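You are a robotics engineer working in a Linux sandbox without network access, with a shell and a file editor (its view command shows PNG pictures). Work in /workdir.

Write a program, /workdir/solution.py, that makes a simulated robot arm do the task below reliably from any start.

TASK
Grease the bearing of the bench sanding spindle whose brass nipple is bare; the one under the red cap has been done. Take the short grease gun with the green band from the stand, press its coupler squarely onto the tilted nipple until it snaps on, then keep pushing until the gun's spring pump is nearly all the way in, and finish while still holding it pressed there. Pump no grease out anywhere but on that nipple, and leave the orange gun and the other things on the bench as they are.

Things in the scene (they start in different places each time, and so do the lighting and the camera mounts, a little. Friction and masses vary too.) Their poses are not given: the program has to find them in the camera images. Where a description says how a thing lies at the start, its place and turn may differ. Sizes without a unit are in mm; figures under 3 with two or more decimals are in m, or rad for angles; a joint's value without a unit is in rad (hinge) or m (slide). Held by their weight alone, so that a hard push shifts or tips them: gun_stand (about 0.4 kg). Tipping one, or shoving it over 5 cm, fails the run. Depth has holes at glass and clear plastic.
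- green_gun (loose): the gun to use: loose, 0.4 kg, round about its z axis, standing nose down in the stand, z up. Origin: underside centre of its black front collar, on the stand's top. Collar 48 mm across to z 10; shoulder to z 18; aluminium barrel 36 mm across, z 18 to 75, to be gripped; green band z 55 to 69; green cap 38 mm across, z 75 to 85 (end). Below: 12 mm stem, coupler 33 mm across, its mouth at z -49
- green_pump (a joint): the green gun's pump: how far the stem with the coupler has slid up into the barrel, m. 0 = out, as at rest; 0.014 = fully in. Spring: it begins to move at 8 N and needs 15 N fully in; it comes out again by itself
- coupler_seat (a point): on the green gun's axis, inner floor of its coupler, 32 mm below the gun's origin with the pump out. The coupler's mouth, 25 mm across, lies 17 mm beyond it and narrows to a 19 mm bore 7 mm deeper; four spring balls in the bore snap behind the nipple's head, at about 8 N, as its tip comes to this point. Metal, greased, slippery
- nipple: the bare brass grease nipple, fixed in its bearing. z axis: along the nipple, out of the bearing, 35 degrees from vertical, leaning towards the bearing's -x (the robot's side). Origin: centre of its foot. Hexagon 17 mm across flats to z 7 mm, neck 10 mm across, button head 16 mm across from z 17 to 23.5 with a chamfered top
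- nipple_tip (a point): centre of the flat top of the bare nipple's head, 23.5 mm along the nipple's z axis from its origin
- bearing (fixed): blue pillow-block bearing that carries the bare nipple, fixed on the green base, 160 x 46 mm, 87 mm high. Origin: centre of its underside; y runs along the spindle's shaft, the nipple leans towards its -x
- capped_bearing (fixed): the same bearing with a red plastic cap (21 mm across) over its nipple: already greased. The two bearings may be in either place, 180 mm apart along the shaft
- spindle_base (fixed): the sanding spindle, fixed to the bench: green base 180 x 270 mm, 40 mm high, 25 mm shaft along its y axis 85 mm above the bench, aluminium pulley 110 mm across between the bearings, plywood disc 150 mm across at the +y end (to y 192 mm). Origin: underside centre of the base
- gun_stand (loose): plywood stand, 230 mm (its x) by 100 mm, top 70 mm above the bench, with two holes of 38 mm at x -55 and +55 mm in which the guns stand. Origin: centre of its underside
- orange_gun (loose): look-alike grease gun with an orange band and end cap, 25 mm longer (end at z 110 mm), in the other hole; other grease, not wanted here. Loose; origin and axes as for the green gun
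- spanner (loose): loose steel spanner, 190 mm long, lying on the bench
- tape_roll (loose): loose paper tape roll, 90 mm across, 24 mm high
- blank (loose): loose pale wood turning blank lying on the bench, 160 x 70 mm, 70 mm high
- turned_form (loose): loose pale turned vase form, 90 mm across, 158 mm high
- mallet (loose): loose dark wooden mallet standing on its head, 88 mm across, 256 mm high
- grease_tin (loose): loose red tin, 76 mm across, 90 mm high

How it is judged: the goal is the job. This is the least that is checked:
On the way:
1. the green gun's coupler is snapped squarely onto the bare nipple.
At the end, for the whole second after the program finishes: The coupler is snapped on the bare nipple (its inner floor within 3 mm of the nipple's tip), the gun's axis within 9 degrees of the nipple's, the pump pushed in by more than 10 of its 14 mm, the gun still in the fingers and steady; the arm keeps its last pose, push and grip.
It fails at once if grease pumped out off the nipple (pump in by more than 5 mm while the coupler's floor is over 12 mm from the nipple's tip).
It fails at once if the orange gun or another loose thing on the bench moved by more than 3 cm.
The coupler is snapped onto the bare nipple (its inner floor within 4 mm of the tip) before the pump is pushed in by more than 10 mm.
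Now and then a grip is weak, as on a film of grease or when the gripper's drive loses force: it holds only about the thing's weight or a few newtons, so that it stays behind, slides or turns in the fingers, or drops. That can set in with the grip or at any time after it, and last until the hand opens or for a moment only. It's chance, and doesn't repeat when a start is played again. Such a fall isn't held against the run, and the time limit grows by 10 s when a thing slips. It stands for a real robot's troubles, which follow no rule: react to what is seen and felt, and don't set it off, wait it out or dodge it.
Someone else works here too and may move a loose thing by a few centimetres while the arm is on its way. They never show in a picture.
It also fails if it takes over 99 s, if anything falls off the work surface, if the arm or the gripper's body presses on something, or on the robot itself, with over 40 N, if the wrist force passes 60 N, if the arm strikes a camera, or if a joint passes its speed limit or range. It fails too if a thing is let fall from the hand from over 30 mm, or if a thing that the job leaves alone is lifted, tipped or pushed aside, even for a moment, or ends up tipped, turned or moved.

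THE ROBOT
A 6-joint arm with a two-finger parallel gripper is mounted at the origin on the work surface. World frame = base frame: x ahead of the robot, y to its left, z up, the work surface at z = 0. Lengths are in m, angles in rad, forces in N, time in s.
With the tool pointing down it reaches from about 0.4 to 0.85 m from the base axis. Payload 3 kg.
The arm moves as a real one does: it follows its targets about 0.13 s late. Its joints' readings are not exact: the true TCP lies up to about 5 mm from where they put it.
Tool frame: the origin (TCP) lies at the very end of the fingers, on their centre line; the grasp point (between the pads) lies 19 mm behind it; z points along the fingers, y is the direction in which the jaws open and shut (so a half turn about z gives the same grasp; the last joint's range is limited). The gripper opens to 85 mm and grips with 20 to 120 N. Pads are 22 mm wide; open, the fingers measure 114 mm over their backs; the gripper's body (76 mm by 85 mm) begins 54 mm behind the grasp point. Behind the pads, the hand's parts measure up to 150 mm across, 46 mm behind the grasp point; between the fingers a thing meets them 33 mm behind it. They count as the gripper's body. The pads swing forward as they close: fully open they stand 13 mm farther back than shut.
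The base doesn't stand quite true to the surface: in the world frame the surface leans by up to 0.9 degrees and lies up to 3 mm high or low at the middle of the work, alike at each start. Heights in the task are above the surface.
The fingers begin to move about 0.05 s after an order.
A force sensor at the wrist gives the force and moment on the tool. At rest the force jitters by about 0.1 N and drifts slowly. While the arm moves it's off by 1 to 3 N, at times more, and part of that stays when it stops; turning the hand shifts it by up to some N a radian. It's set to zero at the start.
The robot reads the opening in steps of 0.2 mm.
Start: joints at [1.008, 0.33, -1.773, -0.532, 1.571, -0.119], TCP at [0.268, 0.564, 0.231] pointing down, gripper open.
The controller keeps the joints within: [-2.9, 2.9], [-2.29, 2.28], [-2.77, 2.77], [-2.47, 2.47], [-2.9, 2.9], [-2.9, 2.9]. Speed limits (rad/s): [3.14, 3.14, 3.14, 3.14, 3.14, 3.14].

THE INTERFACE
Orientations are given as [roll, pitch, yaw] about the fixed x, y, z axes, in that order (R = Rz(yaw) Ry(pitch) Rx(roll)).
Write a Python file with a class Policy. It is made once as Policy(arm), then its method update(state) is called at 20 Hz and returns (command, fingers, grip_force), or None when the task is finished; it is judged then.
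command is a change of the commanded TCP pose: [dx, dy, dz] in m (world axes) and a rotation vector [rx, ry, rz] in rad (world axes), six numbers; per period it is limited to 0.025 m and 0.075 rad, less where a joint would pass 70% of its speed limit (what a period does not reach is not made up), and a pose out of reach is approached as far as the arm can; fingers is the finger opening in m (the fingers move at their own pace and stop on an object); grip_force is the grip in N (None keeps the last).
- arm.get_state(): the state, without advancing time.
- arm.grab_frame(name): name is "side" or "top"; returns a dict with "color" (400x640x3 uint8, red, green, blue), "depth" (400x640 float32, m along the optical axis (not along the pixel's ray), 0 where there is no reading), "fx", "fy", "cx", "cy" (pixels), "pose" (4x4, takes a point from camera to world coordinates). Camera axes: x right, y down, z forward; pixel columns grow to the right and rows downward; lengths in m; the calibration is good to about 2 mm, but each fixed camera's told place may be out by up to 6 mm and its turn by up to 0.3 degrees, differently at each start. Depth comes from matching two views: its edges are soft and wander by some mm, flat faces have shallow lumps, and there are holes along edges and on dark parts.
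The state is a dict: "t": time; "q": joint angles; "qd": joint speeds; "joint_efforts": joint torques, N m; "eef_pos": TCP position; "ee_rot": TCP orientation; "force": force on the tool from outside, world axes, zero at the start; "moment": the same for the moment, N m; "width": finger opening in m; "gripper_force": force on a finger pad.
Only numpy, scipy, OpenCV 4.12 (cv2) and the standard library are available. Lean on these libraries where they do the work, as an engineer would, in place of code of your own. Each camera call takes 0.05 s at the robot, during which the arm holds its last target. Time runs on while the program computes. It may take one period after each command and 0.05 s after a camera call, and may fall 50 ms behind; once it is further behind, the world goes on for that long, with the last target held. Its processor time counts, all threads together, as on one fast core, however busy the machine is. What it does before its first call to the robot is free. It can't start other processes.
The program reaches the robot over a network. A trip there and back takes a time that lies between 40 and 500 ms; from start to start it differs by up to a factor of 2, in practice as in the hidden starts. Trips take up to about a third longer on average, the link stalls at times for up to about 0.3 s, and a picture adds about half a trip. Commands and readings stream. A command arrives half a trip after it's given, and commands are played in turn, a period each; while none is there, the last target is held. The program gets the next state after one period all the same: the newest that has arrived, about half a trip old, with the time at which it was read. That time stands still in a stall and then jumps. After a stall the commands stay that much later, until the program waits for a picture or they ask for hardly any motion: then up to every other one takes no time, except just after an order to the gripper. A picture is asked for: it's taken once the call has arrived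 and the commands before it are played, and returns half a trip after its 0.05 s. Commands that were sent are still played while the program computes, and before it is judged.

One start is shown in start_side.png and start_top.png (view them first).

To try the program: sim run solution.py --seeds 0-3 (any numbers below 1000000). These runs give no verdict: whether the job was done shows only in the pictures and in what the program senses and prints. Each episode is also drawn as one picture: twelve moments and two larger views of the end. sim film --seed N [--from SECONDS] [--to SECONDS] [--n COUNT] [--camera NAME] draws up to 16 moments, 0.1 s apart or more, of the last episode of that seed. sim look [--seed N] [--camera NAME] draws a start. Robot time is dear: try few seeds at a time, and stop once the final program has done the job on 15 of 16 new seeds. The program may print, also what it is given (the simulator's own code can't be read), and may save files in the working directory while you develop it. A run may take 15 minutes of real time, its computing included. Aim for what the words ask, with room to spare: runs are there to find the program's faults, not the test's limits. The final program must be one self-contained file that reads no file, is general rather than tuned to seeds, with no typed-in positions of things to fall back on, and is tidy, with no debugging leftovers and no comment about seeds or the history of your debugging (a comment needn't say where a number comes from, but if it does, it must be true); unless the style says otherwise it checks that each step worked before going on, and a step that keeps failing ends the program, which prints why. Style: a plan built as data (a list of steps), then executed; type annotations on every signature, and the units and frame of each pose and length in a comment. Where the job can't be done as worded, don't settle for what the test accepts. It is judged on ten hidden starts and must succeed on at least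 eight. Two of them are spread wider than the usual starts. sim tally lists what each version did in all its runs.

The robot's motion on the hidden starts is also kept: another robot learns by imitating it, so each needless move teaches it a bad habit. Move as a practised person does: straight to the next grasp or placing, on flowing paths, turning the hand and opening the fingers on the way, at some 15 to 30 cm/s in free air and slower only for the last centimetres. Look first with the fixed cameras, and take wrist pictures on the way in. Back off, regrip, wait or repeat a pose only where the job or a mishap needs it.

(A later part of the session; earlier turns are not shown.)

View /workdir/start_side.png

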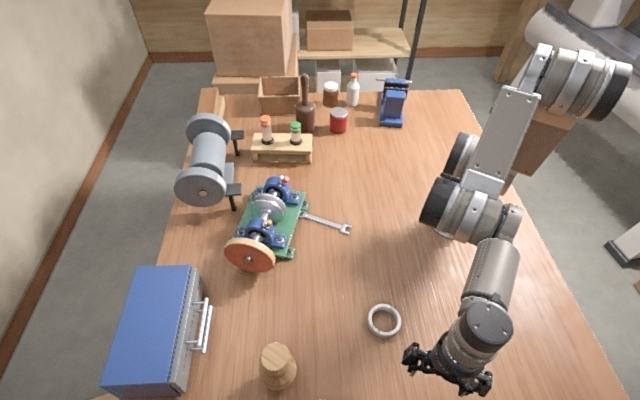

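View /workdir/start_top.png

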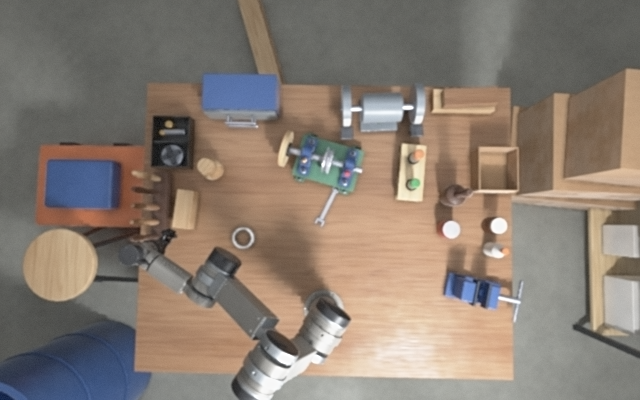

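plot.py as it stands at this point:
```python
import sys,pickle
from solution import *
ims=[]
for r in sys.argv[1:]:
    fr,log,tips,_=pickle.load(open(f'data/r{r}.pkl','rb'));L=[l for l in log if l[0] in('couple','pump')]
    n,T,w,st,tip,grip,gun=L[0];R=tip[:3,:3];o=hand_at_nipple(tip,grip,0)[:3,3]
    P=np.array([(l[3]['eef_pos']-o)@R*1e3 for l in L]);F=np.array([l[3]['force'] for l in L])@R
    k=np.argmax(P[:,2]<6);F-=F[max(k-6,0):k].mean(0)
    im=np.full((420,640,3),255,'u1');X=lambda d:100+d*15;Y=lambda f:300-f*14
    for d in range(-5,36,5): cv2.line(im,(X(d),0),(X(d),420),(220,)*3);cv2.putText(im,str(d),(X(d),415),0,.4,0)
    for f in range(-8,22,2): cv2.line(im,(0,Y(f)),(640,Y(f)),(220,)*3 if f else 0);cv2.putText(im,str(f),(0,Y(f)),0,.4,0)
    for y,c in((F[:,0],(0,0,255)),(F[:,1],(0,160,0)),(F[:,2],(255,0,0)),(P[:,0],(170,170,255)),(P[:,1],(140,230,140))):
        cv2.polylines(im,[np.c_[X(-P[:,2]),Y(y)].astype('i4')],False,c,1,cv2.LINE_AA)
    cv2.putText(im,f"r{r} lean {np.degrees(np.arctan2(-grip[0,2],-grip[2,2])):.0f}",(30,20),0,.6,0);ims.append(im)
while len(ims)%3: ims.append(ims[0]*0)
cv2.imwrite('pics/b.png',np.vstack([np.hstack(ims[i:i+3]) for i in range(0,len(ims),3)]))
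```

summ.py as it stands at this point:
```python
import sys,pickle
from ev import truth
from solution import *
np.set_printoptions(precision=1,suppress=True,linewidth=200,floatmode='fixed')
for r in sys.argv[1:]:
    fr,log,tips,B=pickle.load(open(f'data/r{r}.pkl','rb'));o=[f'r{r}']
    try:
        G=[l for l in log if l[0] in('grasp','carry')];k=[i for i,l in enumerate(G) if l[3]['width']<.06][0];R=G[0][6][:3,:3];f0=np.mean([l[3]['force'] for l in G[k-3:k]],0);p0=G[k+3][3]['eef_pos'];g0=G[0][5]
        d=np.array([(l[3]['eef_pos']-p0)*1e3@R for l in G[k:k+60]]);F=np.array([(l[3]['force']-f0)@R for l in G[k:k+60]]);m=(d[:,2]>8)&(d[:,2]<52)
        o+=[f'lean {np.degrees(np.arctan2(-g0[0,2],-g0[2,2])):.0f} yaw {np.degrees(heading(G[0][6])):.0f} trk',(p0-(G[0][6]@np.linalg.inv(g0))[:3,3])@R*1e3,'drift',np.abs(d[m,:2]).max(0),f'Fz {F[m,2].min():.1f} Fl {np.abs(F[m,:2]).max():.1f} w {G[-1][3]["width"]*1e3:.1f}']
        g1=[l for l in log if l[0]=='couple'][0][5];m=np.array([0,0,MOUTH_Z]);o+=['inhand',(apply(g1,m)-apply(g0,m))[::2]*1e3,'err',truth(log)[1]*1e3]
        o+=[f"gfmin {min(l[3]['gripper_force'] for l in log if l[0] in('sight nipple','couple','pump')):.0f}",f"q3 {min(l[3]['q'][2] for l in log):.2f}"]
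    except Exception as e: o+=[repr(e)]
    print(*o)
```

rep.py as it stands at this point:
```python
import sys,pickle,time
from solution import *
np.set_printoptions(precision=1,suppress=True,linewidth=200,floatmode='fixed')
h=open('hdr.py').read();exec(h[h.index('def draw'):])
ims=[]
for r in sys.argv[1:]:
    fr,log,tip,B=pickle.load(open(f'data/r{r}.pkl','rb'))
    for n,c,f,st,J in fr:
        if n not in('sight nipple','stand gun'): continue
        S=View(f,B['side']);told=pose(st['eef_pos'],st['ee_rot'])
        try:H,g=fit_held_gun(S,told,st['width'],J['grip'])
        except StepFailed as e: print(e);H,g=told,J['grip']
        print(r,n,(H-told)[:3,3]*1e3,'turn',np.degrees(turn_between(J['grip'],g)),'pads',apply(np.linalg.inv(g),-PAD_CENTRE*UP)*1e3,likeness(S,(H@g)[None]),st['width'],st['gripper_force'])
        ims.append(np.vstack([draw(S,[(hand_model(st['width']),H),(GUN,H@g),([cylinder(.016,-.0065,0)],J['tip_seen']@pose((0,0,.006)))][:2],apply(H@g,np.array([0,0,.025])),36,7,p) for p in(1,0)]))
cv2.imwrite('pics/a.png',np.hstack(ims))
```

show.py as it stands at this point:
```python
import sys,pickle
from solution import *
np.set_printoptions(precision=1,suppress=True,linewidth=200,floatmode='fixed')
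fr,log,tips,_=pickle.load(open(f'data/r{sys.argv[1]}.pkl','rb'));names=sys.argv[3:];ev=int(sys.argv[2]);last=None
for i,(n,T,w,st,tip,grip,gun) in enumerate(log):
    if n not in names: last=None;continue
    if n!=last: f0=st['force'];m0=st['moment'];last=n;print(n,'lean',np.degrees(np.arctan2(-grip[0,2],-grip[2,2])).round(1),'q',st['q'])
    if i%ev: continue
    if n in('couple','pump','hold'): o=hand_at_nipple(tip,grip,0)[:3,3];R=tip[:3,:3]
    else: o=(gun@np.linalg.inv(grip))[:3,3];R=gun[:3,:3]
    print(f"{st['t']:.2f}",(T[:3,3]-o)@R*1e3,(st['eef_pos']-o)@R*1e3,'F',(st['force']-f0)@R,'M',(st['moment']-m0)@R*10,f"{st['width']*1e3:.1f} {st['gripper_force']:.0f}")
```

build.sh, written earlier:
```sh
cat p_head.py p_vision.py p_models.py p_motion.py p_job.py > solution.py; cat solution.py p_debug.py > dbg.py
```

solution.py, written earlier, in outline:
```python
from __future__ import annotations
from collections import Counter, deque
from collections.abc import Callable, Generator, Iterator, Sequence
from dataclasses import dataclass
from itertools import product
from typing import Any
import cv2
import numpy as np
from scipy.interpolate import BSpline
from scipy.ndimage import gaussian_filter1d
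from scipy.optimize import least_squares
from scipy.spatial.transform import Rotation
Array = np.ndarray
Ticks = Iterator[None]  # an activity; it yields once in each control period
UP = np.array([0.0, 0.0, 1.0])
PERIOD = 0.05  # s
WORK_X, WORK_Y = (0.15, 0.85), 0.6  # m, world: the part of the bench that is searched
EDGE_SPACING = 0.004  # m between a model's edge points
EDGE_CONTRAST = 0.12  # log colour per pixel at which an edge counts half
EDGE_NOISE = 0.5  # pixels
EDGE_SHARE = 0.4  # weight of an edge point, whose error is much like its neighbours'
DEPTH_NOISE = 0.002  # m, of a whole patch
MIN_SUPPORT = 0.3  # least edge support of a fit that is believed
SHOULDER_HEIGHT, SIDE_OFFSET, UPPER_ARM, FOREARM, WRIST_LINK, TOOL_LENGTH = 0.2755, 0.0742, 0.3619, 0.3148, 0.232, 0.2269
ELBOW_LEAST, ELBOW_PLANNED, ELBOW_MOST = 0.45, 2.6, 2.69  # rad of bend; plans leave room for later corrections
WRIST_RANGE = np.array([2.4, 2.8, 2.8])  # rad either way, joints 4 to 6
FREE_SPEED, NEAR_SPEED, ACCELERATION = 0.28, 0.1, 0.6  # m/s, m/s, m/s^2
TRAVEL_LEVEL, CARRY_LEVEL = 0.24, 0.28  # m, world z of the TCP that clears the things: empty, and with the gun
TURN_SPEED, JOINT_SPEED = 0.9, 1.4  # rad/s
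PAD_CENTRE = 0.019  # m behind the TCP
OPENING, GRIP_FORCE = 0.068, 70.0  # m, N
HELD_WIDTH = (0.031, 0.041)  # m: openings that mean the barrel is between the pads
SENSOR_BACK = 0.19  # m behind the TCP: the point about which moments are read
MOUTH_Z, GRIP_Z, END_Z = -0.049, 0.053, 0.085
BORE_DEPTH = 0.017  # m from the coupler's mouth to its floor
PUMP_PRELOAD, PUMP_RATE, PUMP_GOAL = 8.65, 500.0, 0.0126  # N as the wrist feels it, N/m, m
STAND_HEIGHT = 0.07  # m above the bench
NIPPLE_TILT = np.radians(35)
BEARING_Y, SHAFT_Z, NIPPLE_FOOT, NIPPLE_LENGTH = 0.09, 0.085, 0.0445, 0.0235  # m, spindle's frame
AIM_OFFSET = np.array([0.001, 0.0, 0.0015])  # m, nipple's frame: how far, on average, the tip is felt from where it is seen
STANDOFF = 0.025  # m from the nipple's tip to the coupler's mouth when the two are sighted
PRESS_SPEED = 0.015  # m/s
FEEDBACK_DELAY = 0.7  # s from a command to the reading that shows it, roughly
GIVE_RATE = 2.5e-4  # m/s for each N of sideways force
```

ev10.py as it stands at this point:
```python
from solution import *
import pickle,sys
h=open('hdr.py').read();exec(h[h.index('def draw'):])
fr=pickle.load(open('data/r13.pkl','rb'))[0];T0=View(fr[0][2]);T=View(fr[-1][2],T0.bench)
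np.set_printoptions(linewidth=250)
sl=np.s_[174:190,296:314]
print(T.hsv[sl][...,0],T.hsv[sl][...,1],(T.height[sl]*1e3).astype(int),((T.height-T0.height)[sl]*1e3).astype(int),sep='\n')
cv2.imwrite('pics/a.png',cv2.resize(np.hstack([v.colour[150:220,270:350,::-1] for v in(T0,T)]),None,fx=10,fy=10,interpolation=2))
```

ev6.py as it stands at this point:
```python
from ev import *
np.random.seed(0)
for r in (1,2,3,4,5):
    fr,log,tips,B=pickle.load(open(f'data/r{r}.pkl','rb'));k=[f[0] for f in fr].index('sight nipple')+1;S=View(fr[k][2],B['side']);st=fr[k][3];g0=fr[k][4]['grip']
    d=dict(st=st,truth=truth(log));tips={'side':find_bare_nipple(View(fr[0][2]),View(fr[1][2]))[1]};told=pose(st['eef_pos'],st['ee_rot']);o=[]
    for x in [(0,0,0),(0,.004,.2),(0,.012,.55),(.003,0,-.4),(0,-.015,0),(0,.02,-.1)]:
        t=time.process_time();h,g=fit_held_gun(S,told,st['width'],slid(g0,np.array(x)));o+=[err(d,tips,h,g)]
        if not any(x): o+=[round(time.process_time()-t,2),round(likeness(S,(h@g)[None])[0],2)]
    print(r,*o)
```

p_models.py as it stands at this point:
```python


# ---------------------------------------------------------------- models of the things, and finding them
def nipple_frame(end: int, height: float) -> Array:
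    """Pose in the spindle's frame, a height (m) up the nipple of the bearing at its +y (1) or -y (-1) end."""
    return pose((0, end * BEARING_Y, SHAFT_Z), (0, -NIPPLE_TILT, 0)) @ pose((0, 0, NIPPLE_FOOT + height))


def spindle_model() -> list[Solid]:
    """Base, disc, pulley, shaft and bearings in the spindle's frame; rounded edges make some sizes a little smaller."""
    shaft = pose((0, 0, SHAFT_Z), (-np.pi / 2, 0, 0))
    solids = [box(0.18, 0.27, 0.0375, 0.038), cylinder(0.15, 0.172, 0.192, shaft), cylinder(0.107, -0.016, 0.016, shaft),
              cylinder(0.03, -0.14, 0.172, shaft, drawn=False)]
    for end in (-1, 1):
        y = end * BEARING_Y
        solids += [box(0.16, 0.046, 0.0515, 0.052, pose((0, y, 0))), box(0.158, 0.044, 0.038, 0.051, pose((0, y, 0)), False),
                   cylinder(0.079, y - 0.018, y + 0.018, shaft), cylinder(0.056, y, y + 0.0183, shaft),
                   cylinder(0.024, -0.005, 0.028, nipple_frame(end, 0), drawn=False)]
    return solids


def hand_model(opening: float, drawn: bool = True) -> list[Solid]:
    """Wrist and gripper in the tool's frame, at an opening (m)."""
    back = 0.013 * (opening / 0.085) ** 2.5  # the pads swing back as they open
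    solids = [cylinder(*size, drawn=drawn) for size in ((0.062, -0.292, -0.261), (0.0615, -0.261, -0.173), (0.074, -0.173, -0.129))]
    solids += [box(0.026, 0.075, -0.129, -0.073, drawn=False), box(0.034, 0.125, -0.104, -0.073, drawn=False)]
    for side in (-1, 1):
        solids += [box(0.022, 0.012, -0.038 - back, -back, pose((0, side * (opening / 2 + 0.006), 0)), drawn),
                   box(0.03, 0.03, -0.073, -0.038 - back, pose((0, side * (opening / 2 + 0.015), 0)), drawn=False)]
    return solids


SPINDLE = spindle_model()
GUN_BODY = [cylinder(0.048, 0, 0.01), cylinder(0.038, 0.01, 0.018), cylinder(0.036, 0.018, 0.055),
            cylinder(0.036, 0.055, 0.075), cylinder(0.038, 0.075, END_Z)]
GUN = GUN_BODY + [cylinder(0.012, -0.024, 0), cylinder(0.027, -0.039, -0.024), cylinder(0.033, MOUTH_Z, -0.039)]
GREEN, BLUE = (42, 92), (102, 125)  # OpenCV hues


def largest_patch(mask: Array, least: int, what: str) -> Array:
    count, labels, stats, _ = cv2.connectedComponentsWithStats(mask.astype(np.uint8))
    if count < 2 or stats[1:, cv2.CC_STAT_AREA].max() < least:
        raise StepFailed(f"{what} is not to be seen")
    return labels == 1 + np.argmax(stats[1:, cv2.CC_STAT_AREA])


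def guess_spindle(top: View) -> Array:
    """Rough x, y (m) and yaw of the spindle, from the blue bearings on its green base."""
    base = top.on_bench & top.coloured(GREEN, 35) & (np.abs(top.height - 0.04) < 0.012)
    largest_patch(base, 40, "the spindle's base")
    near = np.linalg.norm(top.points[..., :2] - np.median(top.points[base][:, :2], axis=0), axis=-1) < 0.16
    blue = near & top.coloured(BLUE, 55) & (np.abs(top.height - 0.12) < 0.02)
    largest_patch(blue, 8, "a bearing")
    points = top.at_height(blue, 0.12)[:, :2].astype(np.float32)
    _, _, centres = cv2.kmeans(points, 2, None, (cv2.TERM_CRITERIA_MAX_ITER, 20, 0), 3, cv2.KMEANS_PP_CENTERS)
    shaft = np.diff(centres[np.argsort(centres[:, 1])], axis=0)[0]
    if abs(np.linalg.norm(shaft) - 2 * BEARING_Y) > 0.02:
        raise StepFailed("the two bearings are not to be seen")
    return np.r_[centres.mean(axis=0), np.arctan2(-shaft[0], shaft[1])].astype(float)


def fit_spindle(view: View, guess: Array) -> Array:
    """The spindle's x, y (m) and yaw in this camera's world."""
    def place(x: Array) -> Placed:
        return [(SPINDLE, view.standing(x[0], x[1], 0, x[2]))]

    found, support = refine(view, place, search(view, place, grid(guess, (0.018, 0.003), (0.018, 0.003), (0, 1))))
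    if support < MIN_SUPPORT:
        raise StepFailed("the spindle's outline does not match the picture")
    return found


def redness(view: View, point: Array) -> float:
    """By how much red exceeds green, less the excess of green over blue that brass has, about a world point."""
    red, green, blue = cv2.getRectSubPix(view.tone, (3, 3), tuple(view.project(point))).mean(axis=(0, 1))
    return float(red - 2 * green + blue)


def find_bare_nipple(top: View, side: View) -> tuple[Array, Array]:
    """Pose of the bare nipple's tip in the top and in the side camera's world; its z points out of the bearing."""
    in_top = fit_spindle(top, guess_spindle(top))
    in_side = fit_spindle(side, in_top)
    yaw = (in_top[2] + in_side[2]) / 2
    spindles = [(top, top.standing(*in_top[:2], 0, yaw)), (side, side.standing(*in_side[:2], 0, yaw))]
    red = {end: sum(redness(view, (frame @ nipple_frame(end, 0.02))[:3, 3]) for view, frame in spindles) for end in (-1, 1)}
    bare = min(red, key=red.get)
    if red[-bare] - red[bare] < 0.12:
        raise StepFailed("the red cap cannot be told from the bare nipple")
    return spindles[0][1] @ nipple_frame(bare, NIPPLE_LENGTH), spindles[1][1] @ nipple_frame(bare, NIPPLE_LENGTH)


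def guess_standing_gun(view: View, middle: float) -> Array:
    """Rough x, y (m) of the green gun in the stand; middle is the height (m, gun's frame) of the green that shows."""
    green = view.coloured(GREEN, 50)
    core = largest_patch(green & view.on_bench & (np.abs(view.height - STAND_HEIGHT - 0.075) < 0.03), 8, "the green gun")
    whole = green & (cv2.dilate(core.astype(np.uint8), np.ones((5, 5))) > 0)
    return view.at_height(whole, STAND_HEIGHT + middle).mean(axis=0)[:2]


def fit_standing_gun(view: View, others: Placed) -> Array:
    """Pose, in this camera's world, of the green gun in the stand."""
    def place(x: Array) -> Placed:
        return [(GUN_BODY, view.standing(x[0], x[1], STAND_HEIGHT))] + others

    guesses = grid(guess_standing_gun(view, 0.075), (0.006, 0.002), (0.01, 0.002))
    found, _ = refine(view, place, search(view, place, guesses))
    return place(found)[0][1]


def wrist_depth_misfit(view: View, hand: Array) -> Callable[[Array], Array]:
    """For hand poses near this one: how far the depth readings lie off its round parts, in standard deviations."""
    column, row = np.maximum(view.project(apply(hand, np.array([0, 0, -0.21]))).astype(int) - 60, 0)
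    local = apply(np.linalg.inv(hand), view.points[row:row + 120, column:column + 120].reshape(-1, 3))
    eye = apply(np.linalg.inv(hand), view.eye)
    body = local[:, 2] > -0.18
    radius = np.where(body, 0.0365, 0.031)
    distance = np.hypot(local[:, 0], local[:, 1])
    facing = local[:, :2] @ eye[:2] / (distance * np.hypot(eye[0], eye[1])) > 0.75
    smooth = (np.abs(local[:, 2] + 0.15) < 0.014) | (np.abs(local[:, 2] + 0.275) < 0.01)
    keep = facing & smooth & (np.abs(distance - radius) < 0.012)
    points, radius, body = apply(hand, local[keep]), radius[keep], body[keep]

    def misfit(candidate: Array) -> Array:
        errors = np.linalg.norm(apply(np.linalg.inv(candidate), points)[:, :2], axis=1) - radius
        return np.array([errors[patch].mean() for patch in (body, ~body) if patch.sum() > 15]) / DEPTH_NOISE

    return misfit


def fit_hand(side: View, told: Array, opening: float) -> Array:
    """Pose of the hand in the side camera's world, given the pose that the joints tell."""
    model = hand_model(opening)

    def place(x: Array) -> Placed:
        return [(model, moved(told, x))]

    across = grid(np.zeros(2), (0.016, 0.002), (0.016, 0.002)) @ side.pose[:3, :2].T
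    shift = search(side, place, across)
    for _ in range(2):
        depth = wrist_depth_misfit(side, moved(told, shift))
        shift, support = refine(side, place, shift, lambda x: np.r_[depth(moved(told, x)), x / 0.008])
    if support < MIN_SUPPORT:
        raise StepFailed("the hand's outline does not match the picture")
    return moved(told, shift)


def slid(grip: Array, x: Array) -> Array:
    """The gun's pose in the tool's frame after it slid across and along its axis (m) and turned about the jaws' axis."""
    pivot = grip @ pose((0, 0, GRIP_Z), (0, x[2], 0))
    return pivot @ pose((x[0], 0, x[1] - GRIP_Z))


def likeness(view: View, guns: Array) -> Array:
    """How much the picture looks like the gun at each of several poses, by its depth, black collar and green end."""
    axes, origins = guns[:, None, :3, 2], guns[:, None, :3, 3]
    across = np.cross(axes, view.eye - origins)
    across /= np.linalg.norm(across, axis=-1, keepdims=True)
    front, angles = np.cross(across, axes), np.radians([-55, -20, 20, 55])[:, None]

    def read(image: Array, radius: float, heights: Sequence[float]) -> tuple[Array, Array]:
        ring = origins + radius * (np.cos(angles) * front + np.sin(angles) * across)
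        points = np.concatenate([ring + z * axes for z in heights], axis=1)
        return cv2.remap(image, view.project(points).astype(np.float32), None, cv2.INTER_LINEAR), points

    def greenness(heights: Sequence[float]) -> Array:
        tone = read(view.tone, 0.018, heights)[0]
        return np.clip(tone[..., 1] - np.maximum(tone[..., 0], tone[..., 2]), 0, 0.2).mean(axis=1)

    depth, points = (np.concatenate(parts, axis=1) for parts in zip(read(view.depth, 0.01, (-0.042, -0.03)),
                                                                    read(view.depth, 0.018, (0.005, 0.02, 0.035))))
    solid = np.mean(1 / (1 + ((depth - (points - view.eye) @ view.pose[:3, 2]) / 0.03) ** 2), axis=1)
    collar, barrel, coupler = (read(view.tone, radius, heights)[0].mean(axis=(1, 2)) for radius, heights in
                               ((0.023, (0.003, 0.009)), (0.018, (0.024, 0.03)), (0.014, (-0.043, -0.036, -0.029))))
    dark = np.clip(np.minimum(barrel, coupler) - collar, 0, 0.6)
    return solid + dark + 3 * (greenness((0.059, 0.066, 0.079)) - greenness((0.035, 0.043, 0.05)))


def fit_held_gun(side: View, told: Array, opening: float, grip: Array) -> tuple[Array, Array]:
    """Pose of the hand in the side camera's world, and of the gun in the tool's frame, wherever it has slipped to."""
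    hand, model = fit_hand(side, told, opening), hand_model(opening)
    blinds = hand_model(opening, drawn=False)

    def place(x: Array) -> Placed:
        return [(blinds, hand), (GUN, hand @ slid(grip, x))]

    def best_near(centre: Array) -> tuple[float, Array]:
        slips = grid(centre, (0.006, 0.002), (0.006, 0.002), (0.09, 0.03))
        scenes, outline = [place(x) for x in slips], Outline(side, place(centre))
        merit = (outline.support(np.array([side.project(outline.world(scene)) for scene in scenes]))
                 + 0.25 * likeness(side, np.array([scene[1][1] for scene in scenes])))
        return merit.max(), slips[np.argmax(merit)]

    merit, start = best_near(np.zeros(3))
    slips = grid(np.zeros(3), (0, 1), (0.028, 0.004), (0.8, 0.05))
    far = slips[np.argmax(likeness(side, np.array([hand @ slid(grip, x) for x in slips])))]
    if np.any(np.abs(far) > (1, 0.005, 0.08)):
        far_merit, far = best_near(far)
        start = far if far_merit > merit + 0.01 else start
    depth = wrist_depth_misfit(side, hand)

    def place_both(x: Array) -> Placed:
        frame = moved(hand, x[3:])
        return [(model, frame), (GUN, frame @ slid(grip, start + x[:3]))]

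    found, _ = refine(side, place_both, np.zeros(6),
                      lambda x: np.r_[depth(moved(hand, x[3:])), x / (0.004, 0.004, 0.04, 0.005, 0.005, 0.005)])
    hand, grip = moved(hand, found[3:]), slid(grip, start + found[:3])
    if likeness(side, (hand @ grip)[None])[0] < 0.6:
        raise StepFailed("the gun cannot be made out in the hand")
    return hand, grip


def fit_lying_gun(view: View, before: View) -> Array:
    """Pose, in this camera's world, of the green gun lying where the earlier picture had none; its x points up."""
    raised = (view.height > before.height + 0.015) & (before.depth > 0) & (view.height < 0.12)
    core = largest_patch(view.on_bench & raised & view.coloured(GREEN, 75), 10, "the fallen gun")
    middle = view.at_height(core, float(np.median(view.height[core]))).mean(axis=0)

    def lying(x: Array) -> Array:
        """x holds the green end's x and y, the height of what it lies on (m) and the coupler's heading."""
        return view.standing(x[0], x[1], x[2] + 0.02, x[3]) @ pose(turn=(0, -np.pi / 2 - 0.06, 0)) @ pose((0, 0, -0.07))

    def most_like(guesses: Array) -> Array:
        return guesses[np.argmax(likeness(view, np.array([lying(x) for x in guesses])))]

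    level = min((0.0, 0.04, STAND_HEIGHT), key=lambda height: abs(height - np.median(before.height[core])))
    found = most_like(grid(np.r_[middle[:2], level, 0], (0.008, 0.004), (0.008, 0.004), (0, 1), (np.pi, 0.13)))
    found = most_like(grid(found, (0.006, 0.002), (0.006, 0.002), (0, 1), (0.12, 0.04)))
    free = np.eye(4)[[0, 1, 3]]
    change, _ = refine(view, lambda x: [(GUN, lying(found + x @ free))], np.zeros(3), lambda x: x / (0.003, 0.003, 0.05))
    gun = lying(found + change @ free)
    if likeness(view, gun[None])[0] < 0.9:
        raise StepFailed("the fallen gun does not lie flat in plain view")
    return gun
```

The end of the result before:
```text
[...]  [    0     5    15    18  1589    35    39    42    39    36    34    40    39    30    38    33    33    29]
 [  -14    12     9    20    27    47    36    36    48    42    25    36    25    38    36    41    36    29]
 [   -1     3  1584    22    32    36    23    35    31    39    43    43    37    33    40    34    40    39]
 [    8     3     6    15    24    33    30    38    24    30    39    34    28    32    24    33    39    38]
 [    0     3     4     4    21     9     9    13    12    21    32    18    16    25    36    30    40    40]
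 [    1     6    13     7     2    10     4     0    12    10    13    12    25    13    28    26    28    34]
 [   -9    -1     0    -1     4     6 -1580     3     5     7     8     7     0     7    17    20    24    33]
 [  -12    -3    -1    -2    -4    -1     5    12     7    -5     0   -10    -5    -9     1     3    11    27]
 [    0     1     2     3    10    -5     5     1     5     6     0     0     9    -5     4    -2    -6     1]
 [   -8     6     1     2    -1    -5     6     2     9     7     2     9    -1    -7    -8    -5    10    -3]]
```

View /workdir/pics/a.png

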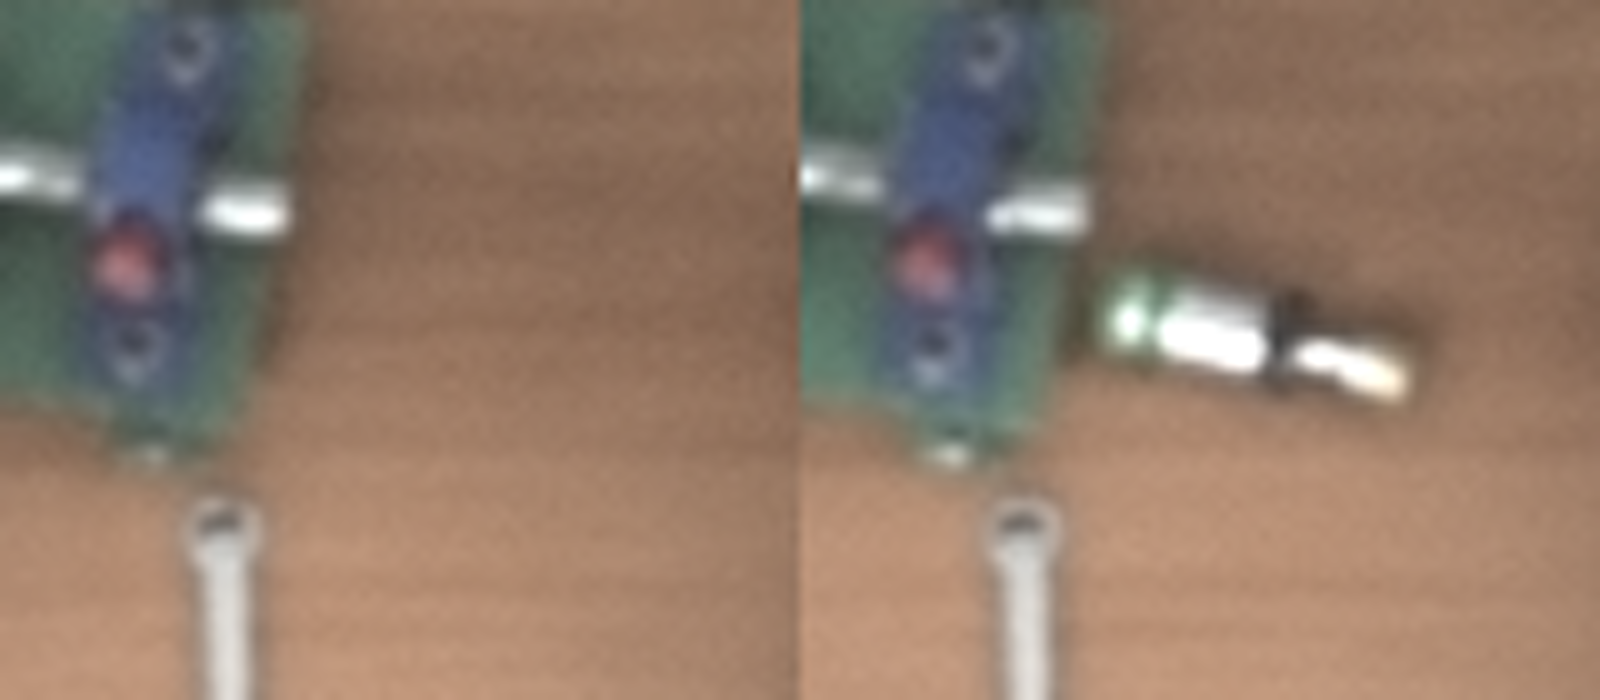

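```bash
cd /workdir; sed -i 's/view.coloured(GREEN, 75), 10/view.coloured(GREEN, 18), 8/; s/green = view.coloured(GREEN, 50)/green = view.coloured(GREEN, 25)/' p_models.py; sh build.sh; cat > ev10.py <<'E'
from solution import *
import pickle,sys
np.set_printoptions(precision=1,suppress=True,linewidth=200,floatmode='fixed')
h=open('hdr.py').read();exec(h[h.index('def draw'):])
fr=pickle.load(open('data/r13.pkl','rb'))[0];T0=View(fr[0][2]);ims=[]
for k in(-2,-1):
    T=View(fr[k][2],T0.bench);g=fit_lying_gun(T,T0);print(g[:3,3]*1e3,g[:3,2].round(2).tolist(),likeness(T,g[None]));ims.append(draw(T,[(GUN,g)],g[:3,3],30,12))
cv2.imwrite('pics/a.png',np.hstack(ims))
for r in range(1,16):
    fr,log,_,B=pickle.load(open(f'data/r{r}.pkl','rb'));T,S0,S=View(fr[0][2]),View(fr[1][2]),View(fr[2][2],B['side'])
    g=fit_standing_gun(S,[]);tt,ts=find_bare_nipple(T,S0);o=Outline(S,[(GUN_BODY,g)])
    print(r,(guess_standing_gun(S,.075)-g[:2,3])*1e3,(fit_standing_gun(S0,[])-g)[:2,3]*1e3,(guess_standing_gun(T,.083)-g[:2,3]-(tt-ts)[:2,3])*1e3,o.support(o.pixels[None]).round(2).tolist(),round(redness(T,tt[:3,3])+redness(S0,ts[:3,3]),2))
E
python3 ev10.py
```

View /workdir/pics/a.png

```text
[552.9  12.8  24.6] [0.3, 0.95, -0.06] [1.6]
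[552.9  12.2  24.6] [0.29, 0.95, -0.06] [1.6]
1 [-1.0 -1.3] [0.0 0.1] [-3.5  2.6] [0.6499999761581421] -0.13
2 [-0.4  3.0] [-0.1 -0.6] [-2.4  0.0] [0.5799999833106995] -0.14
3 [-1.4 -4.0] [0.2 0.6] [-4.3  1.1] [0.6899999976158142] 0.02
4 [-1.6  1.3] [0.2 0.6] [-1.2  0.9] [0.6600000262260437] -0.13
5 [-2.7 -3.1] [-0.2  1.0] [-6.1  5.9] [0.6499999761581421] -0.06
6 [-1.2 -2.0] [ 0.0 -0.0] [0.2 5.6] [0.6800000071525574] -0.04
7 [-1.8 -4.9] [ 0.6 -0.5] [0.6 7.8] [0.6499999761581421] -0.02
8 [-1.7 -2.6] [0.0 0.1] [-3.2  2.4] [0.6200000047683716] -0.1
9 [-1.3 -3.1] [ 0.0 -0.0] [-4.3  5.7] [0.6000000238418579] 0.01
10 [-2.4 -5.4] [-0.1  0.5] [-4.0  5.8] [0.5899999737739563] -0.05
11 [-0.6  1.9] [ 0.7 -3.1] [-5.5  3.4] [0.6000000238418579] -0.05
12 [-1.8  2.2] [0.1 1.3] [-0.7  4.9] [0.6200000047683716] 0.02
13 [-0.1  0.2] [0.1 0.5] [-2.6  9.0] [0.6800000071525574] -0.12
14 [-1.8  2.4] [-0.5 -0.6] [-4.7  2.1] [0.5699999928474426] -0.01
15 [0.3 1.9] [ 0.5 -0.5] [-0.3  2.8] [0.6000000238418579] 0.0
```

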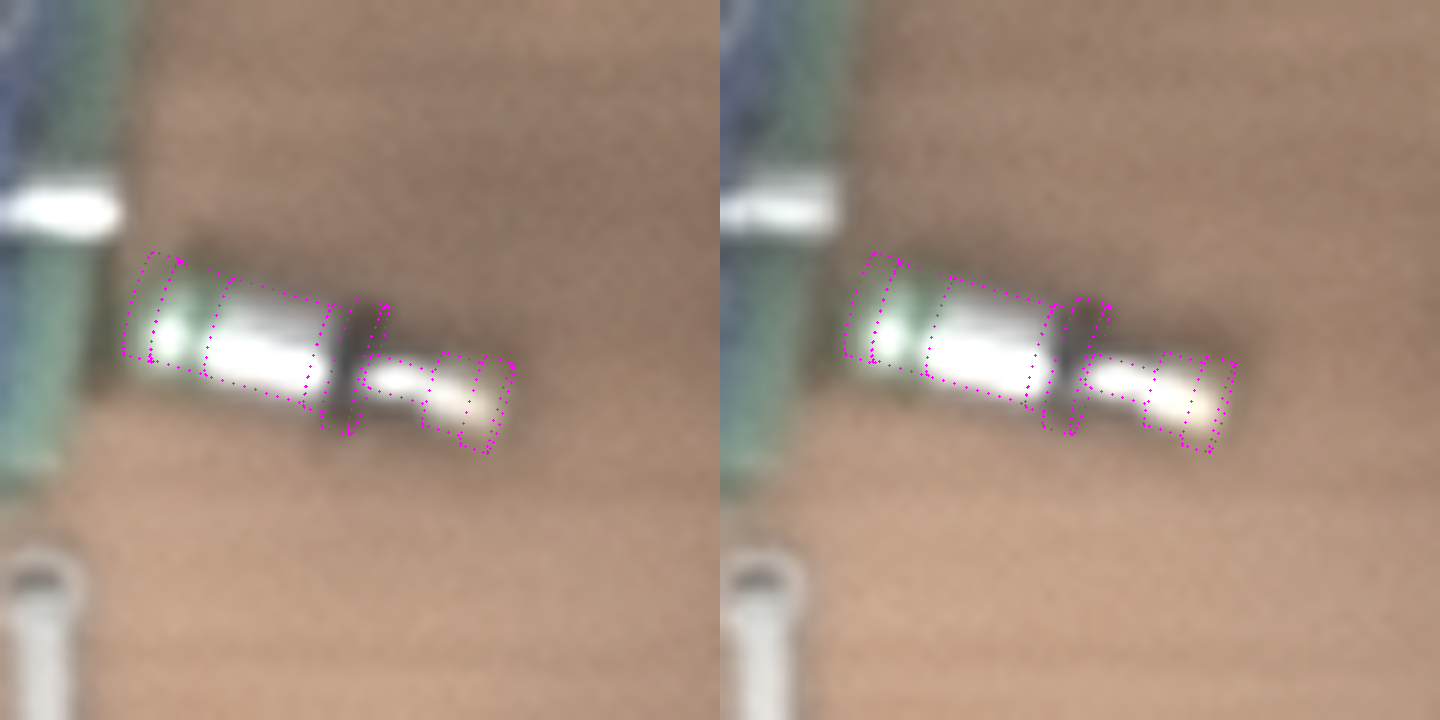

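```bash
cd /workdir; . ./mk.sh; mk drop "('open','carry',32,6,.046)"; mk hang "('open','carry',20,999,.0368)"
(sim run f_drop.py --seeds 13-13; sim run f_drop.py --seeds 17-17; sim run f_hang.py --seeds 16-16) | grep -v -e printed -e ' run$'
```

```text
seed 13: ran (34.2 s, 0.72 s of it while the program computed)
  peaks (forces smoothed over 0.04 s; joint_speed as a share of its limit): {'wrist_N': 11.41, 'joint_speed': 0.33}
    carry: the gun is not between the pads
    look in stand: the gun is not in the stand
    Done: the coupler is on the nipple and the pump in by 11.4 mm
    log 16 [('reach', 0.0), ('sight gun', 5.1), ('grasp', 5.3), ('carry', 8.0), ('look in stand', 10.9), ('reach', 11.3), ('grasp', 15.9), ('carry', 17.6), ('sight nipple', 21.2), ('couple', 21.5), ('pump', 30.6)]
seed 13 drawn, picture: /workdir/pics/film_23_13.png
seed 17: ran (14.69 s, 0.91 s of it while the program computed)
  peaks (forces smoothed over 0.04 s; joint_speed as a share of its limit): {'wrist_N': 11.7, 'joint_speed': 0.42}
    carry: the gun is not between the pads
    look in stand: the gun is not in the stand
    find fallen gun: the fallen gun cannot be grasped where it lies
    Stopped: the step 'find fallen gun' cannot be completed
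    log 17 [('reach', 0.0), ('sight gun', 5.4), ('grasp', 5.6), ('carry', 8.3), ('look in stand', 11.0), ('find fallen gun', 11.5)]
seed 17 drawn, picture: /workdir/pics/film_24_17.png
seed 16: ran (43.34 s, 1.23 s of it while the program computed)
  peaks (forces smoothed over 0.04 s; joint_speed as a share of its limit): {'wrist_N': 12.71, 'joint_speed': 0.33}
    sight nipple: the gun has slipped in the fingers
    Done: the coupler is on the nipple and the pump in by 11.4 mm
    log 18 [('reach', 0.0), ('sight gun', 6.0), ('grasp', 6.3), ('carry', 9.1), ('sight nipple', 12.5), ('carry back', 12.7), ('stand gun', 16.4), ('reach', 23.9), ('sight gun', 26.0), ('grasp', 26.2), ('carry', 28.8), ('sight nipple', 32.2), ('couple', 32.4), ('pump', 39.1)]
seed 16 drawn, picture: /workdir/pics/film_25_16.png
```

View /workdir/pics/film_23_13.png

View /workdir/pics/film_24_17.png

```bash
cd /workdir; python3 plot.py 16 18 15; python3 summ.py 16 18; OMP_NUM_THREADS=1 python3 rep.py 16 18; python3 show.py 16 5 couple | tr -s ' '
```

View /workdir/pics/a.png

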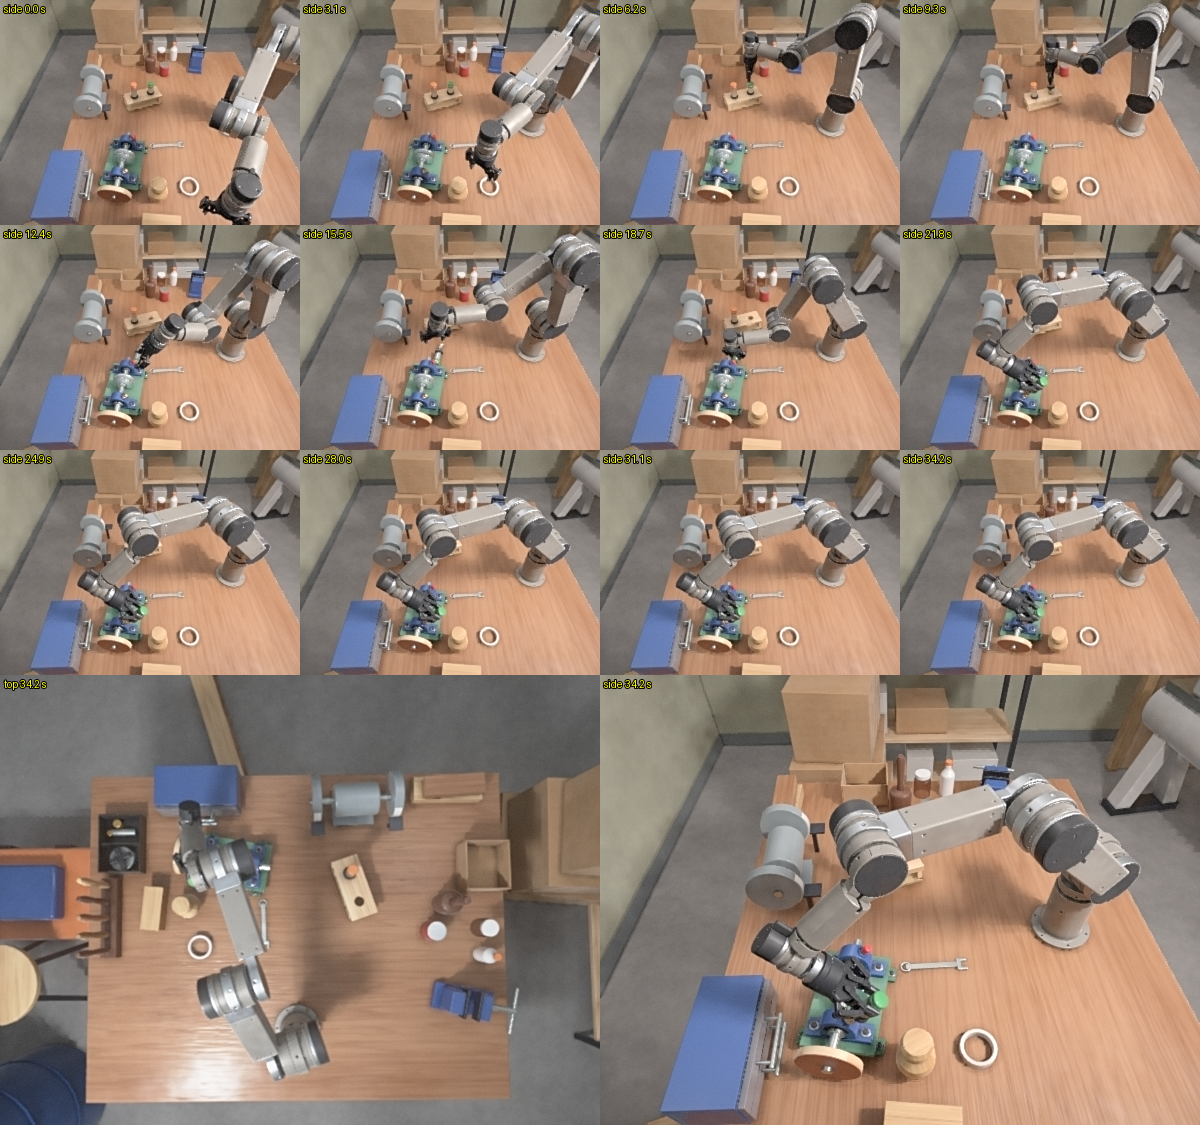

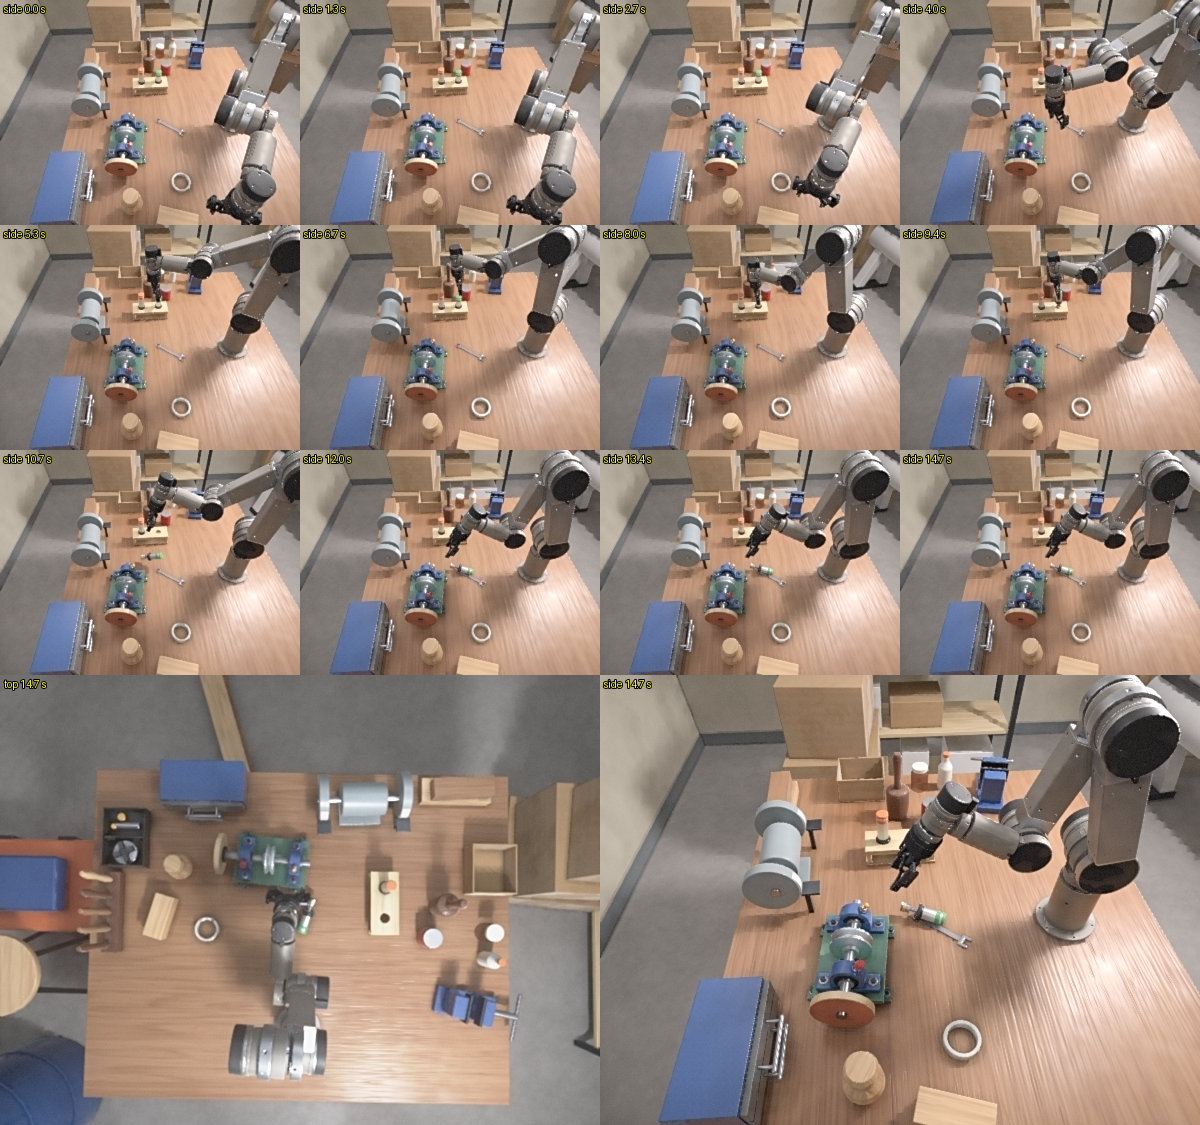

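```text
r16 lean -0 yaw -10 trk [0.3 0.6 0.9] drift [1.3 0.6] Fz -5.7 Fl 0.8 w 34.0 inhand [110.4 -73.6] err [ 0.2 -4.0 -2.3] gfmin 69 q3 -2.28
r18 lean -0 yaw -40 trk [0.3 0.1 1.1] drift [0.9 0.4] Fz -5.5 Fl 0.3 w 34.6 inhand [-0.2  1.2] err [ 0.8 -0.6  0.0] gfmin 3 q3 -2.38
16 sight nipple [ 1.1 -5.1  2.1] turn [ 0.0 -0.8  0.0] pads [ 7.3 -0.0 64.8] [0.9] 0.033998 69.83115434646606
18 sight nipple [ 5.7 -6.1  4.1] turn [  0.0 -27.7   0.0] pads [ 7.8 -0.0 58.9] [0.9] 0.036863 3.2529514376074076
18 stand gun [ 5.7 -5.6  4.7] turn [ 0.0  1.7 -0.0] pads [ 9.7 -0.0 54.8] [1.4] 0.036863 4.353931282530539
18 sight nipple [ 6.1 -6.5  3.7] turn [-0.0  0.6 -0.0] pads [ 1.2  0.0 54.2] [1.3] 0.034571000000000005 70.08499368397679
couple lean 79.2 q [ 0.3 0.7 -0.8 0.7 1.9 0.5]
22.79 [ 0.0 -0.0 5.8] [ 7.9 -1.9 13.3] F [ 0.5 -0.8 0.4] M [ 0.3 -1.2 0.1] 34.0 70
23.04 [-0.0 0.0 4.0] [ 7.8 -1.7 13.4] F [ 0.5 -0.7 0.3] M [ 0.2 -1.3 0.2] 34.0 70
23.27 [0.0 0.0 2.7] [ 1.8 -1.2 8.9] F [-0.6 -0.9 -0.0] M [ 0.2 -1.1 0.4] 34.0 70
23.53 [-0.0 -0.0 1.5] [-1.4 0.7 4.2] F [ 0.2 -0.8 0.3] M [ 0.3 -1.2 0.1] 34.0 70
23.71 [-0.0 -0.0 1.0] [-0.5 1.0 4.5] F [ 0.5 -0.9 0.4] M [ 0.3 -1.0 0.2] 34.0 70
24.02 [-0.0 -0.0 0.7] [-0.1 0.8 4.2] F [ 0.4 -0.9 0.4] M [ 0.2 -1.1 0.1] 34.0 70
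24.26 [-0.0 -0.0 0.5] [0.2 0.7 3.9] F [ 0.0 -0.8 0.3] M [ 0.3 -1.1 0.2] 34.0 70
24.52 [-0.0 -0.0 -0.1] [-0.3 0.7 3.1] F [ 0.2 -1.0 0.4] M [ 0.3 -1.1 0.1] 34.0 70
24.76 [-0.0 -0.0 -1.4] [-1.0 0.9 1.8] F [ 0.4 -0.8 0.4] M [ 0.4 -1.2 -0.0] 34.0 70
25.03 [-0.0 -0.0 -2.0] [-0.6 1.1 1.4] F [-0.0 -0.5 0.3] M [ 0.3 -1.2 0.1] 34.0 70
25.25 [-0.0 -0.0 -3.0] [0.3 0.3 0.1] F [ 0.3 -0.8 0.2] M [ 0.3 -1.1 0.1] 34.0 70
25.53 [-0.0 -0.0 -4.2] [ 0.1 0.0 -1.2] F [ 0.2 -1.1 0.4] M [ 0.3 -1.0 0.2] 34.0 70
25.66 [-0.0 -0.0 -5.1] [ 0.5 0.2 -1.6] F [ 0.4 -0.8 0.6] M [ 0.3 -1.0 0.1] 34.0 70
26.01 [-0.0 -0.0 -6.2] [ 0.1 0.1 -2.9] F [ 0.4 -0.6 0.3] M [ 0.2 -1.1 0.1] 34.0 70
26.23 [-0.0 -0.0 -7.4] [ 0.3 0.3 -4.1] F [ 0.2 -0.5 0.1] M [ 0.3 -1.1 0.1] 34.0 70
26.53 [-0.0 -0.0 -8.2] [ 0.2 0.3 -4.7] F [ 0.5 -0.6 0.3] M [ 0.3 -1.0 0.1] 34.0 70
26.77 [-0.0 -0.0 -9.0] [ 0.3 0.2 -5.9] F [-0.1 -1.0 0.7] M [-0.4 0.0 0.9] 34.0 70
27.02 [ -0.0 -0.0 -10.2] [ 0.1 0.1 -7.1] F [-0.4 -1.8 1.5] M [-1.5 1.5 2.1] 34.0 70
27.27 [ -0.0 -0.1 -11.3] [ 0.3 0.1 -7.8] F [-0.6 -3.4 2.7] M [-3.8 4.2 5.1] 34.0 70
27.50 [ -0.1 -0.3 -11.7] [ 0.1 0.1 -8.3] F [-0.4 -3.8 2.9] M [-4.4 4.8 5.9] 34.0 70
27.75 [ -0.1 -0.5 -12.8] [ 0.0 0.2 -9.4] F [-0.8 -7.2 6.5] M [-9.7 11.3 12.2] 34.0 69
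28.01 [ -0.2 -0.9 -14.0] [ 0.3 -0.4 -10.7] F [-1.0 -8.4 7.5] M [-10.7 13.0 13.9] 34.0 69
28.28 [ -0.3 -1.4 -15.1] [ 0.4 -0.8 -11.9] F [-1.5 -7.4 4.4] M [-8.8 8.3 11.9] 34.0 69
28.51 [ -0.4 -1.7 -16.1] [ 0.4 -1.0 -12.7] F [-1.5 -7.8 8.3] M [-9.8 15.5 13.0] 34.0 69
28.78 [ -0.5 -2.1 -16.1] [ 0.5 -1.1 -13.7] F [-1.9 -7.3 9.2] M [-8.8 18.0 11.7] 34.0 69
29.01 [ -0.6 -2.5 -16.1] [ 0.7 -1.2 -14.5] F [-2.0 -7.1 9.8] M [-8.7 18.9 11.7] 34.0 70
29.23 [ -0.7 -2.9 -16.6] [ 1.0 -1.8 -15.4] F [-2.7 -7.0 0.4] M [-7.9 3.0 11.3] 34.0 70
29.52 [ -0.9 -3.2 -17.9] [ 1.5 -2.0 -15.9] F [-3.6 -6.8 1.6] M [-7.6 6.2 10.7] 34.0 70
29.76 [ -1.1 -3.6 -19.1] [ 1.8 -2.0 -16.0] F [-3.9 -6.4 1.1] M [-7.6 5.7 10.8] 34.0 70
30.01 [ -1.4 -3.9 -19.8] [ 2.3 -2.1 -16.4] F [-4.4 -7.2 1.1] M [-8.3 6.3 11.9] 34.0 70
30.25 [ -1.7 -4.3 -20.2] [ 3.0 -2.2 -16.8] F [-5.5 -7.2 0.9] M [-8.5 7.6 12.1] 34.0 70
30.50 [ -2.0 -4.6 -21.1] [ 3.0 -2.5 -17.7] F [-5.8 -6.0 -0.2] M [-6.9 5.6 10.0] 34.0 70
```

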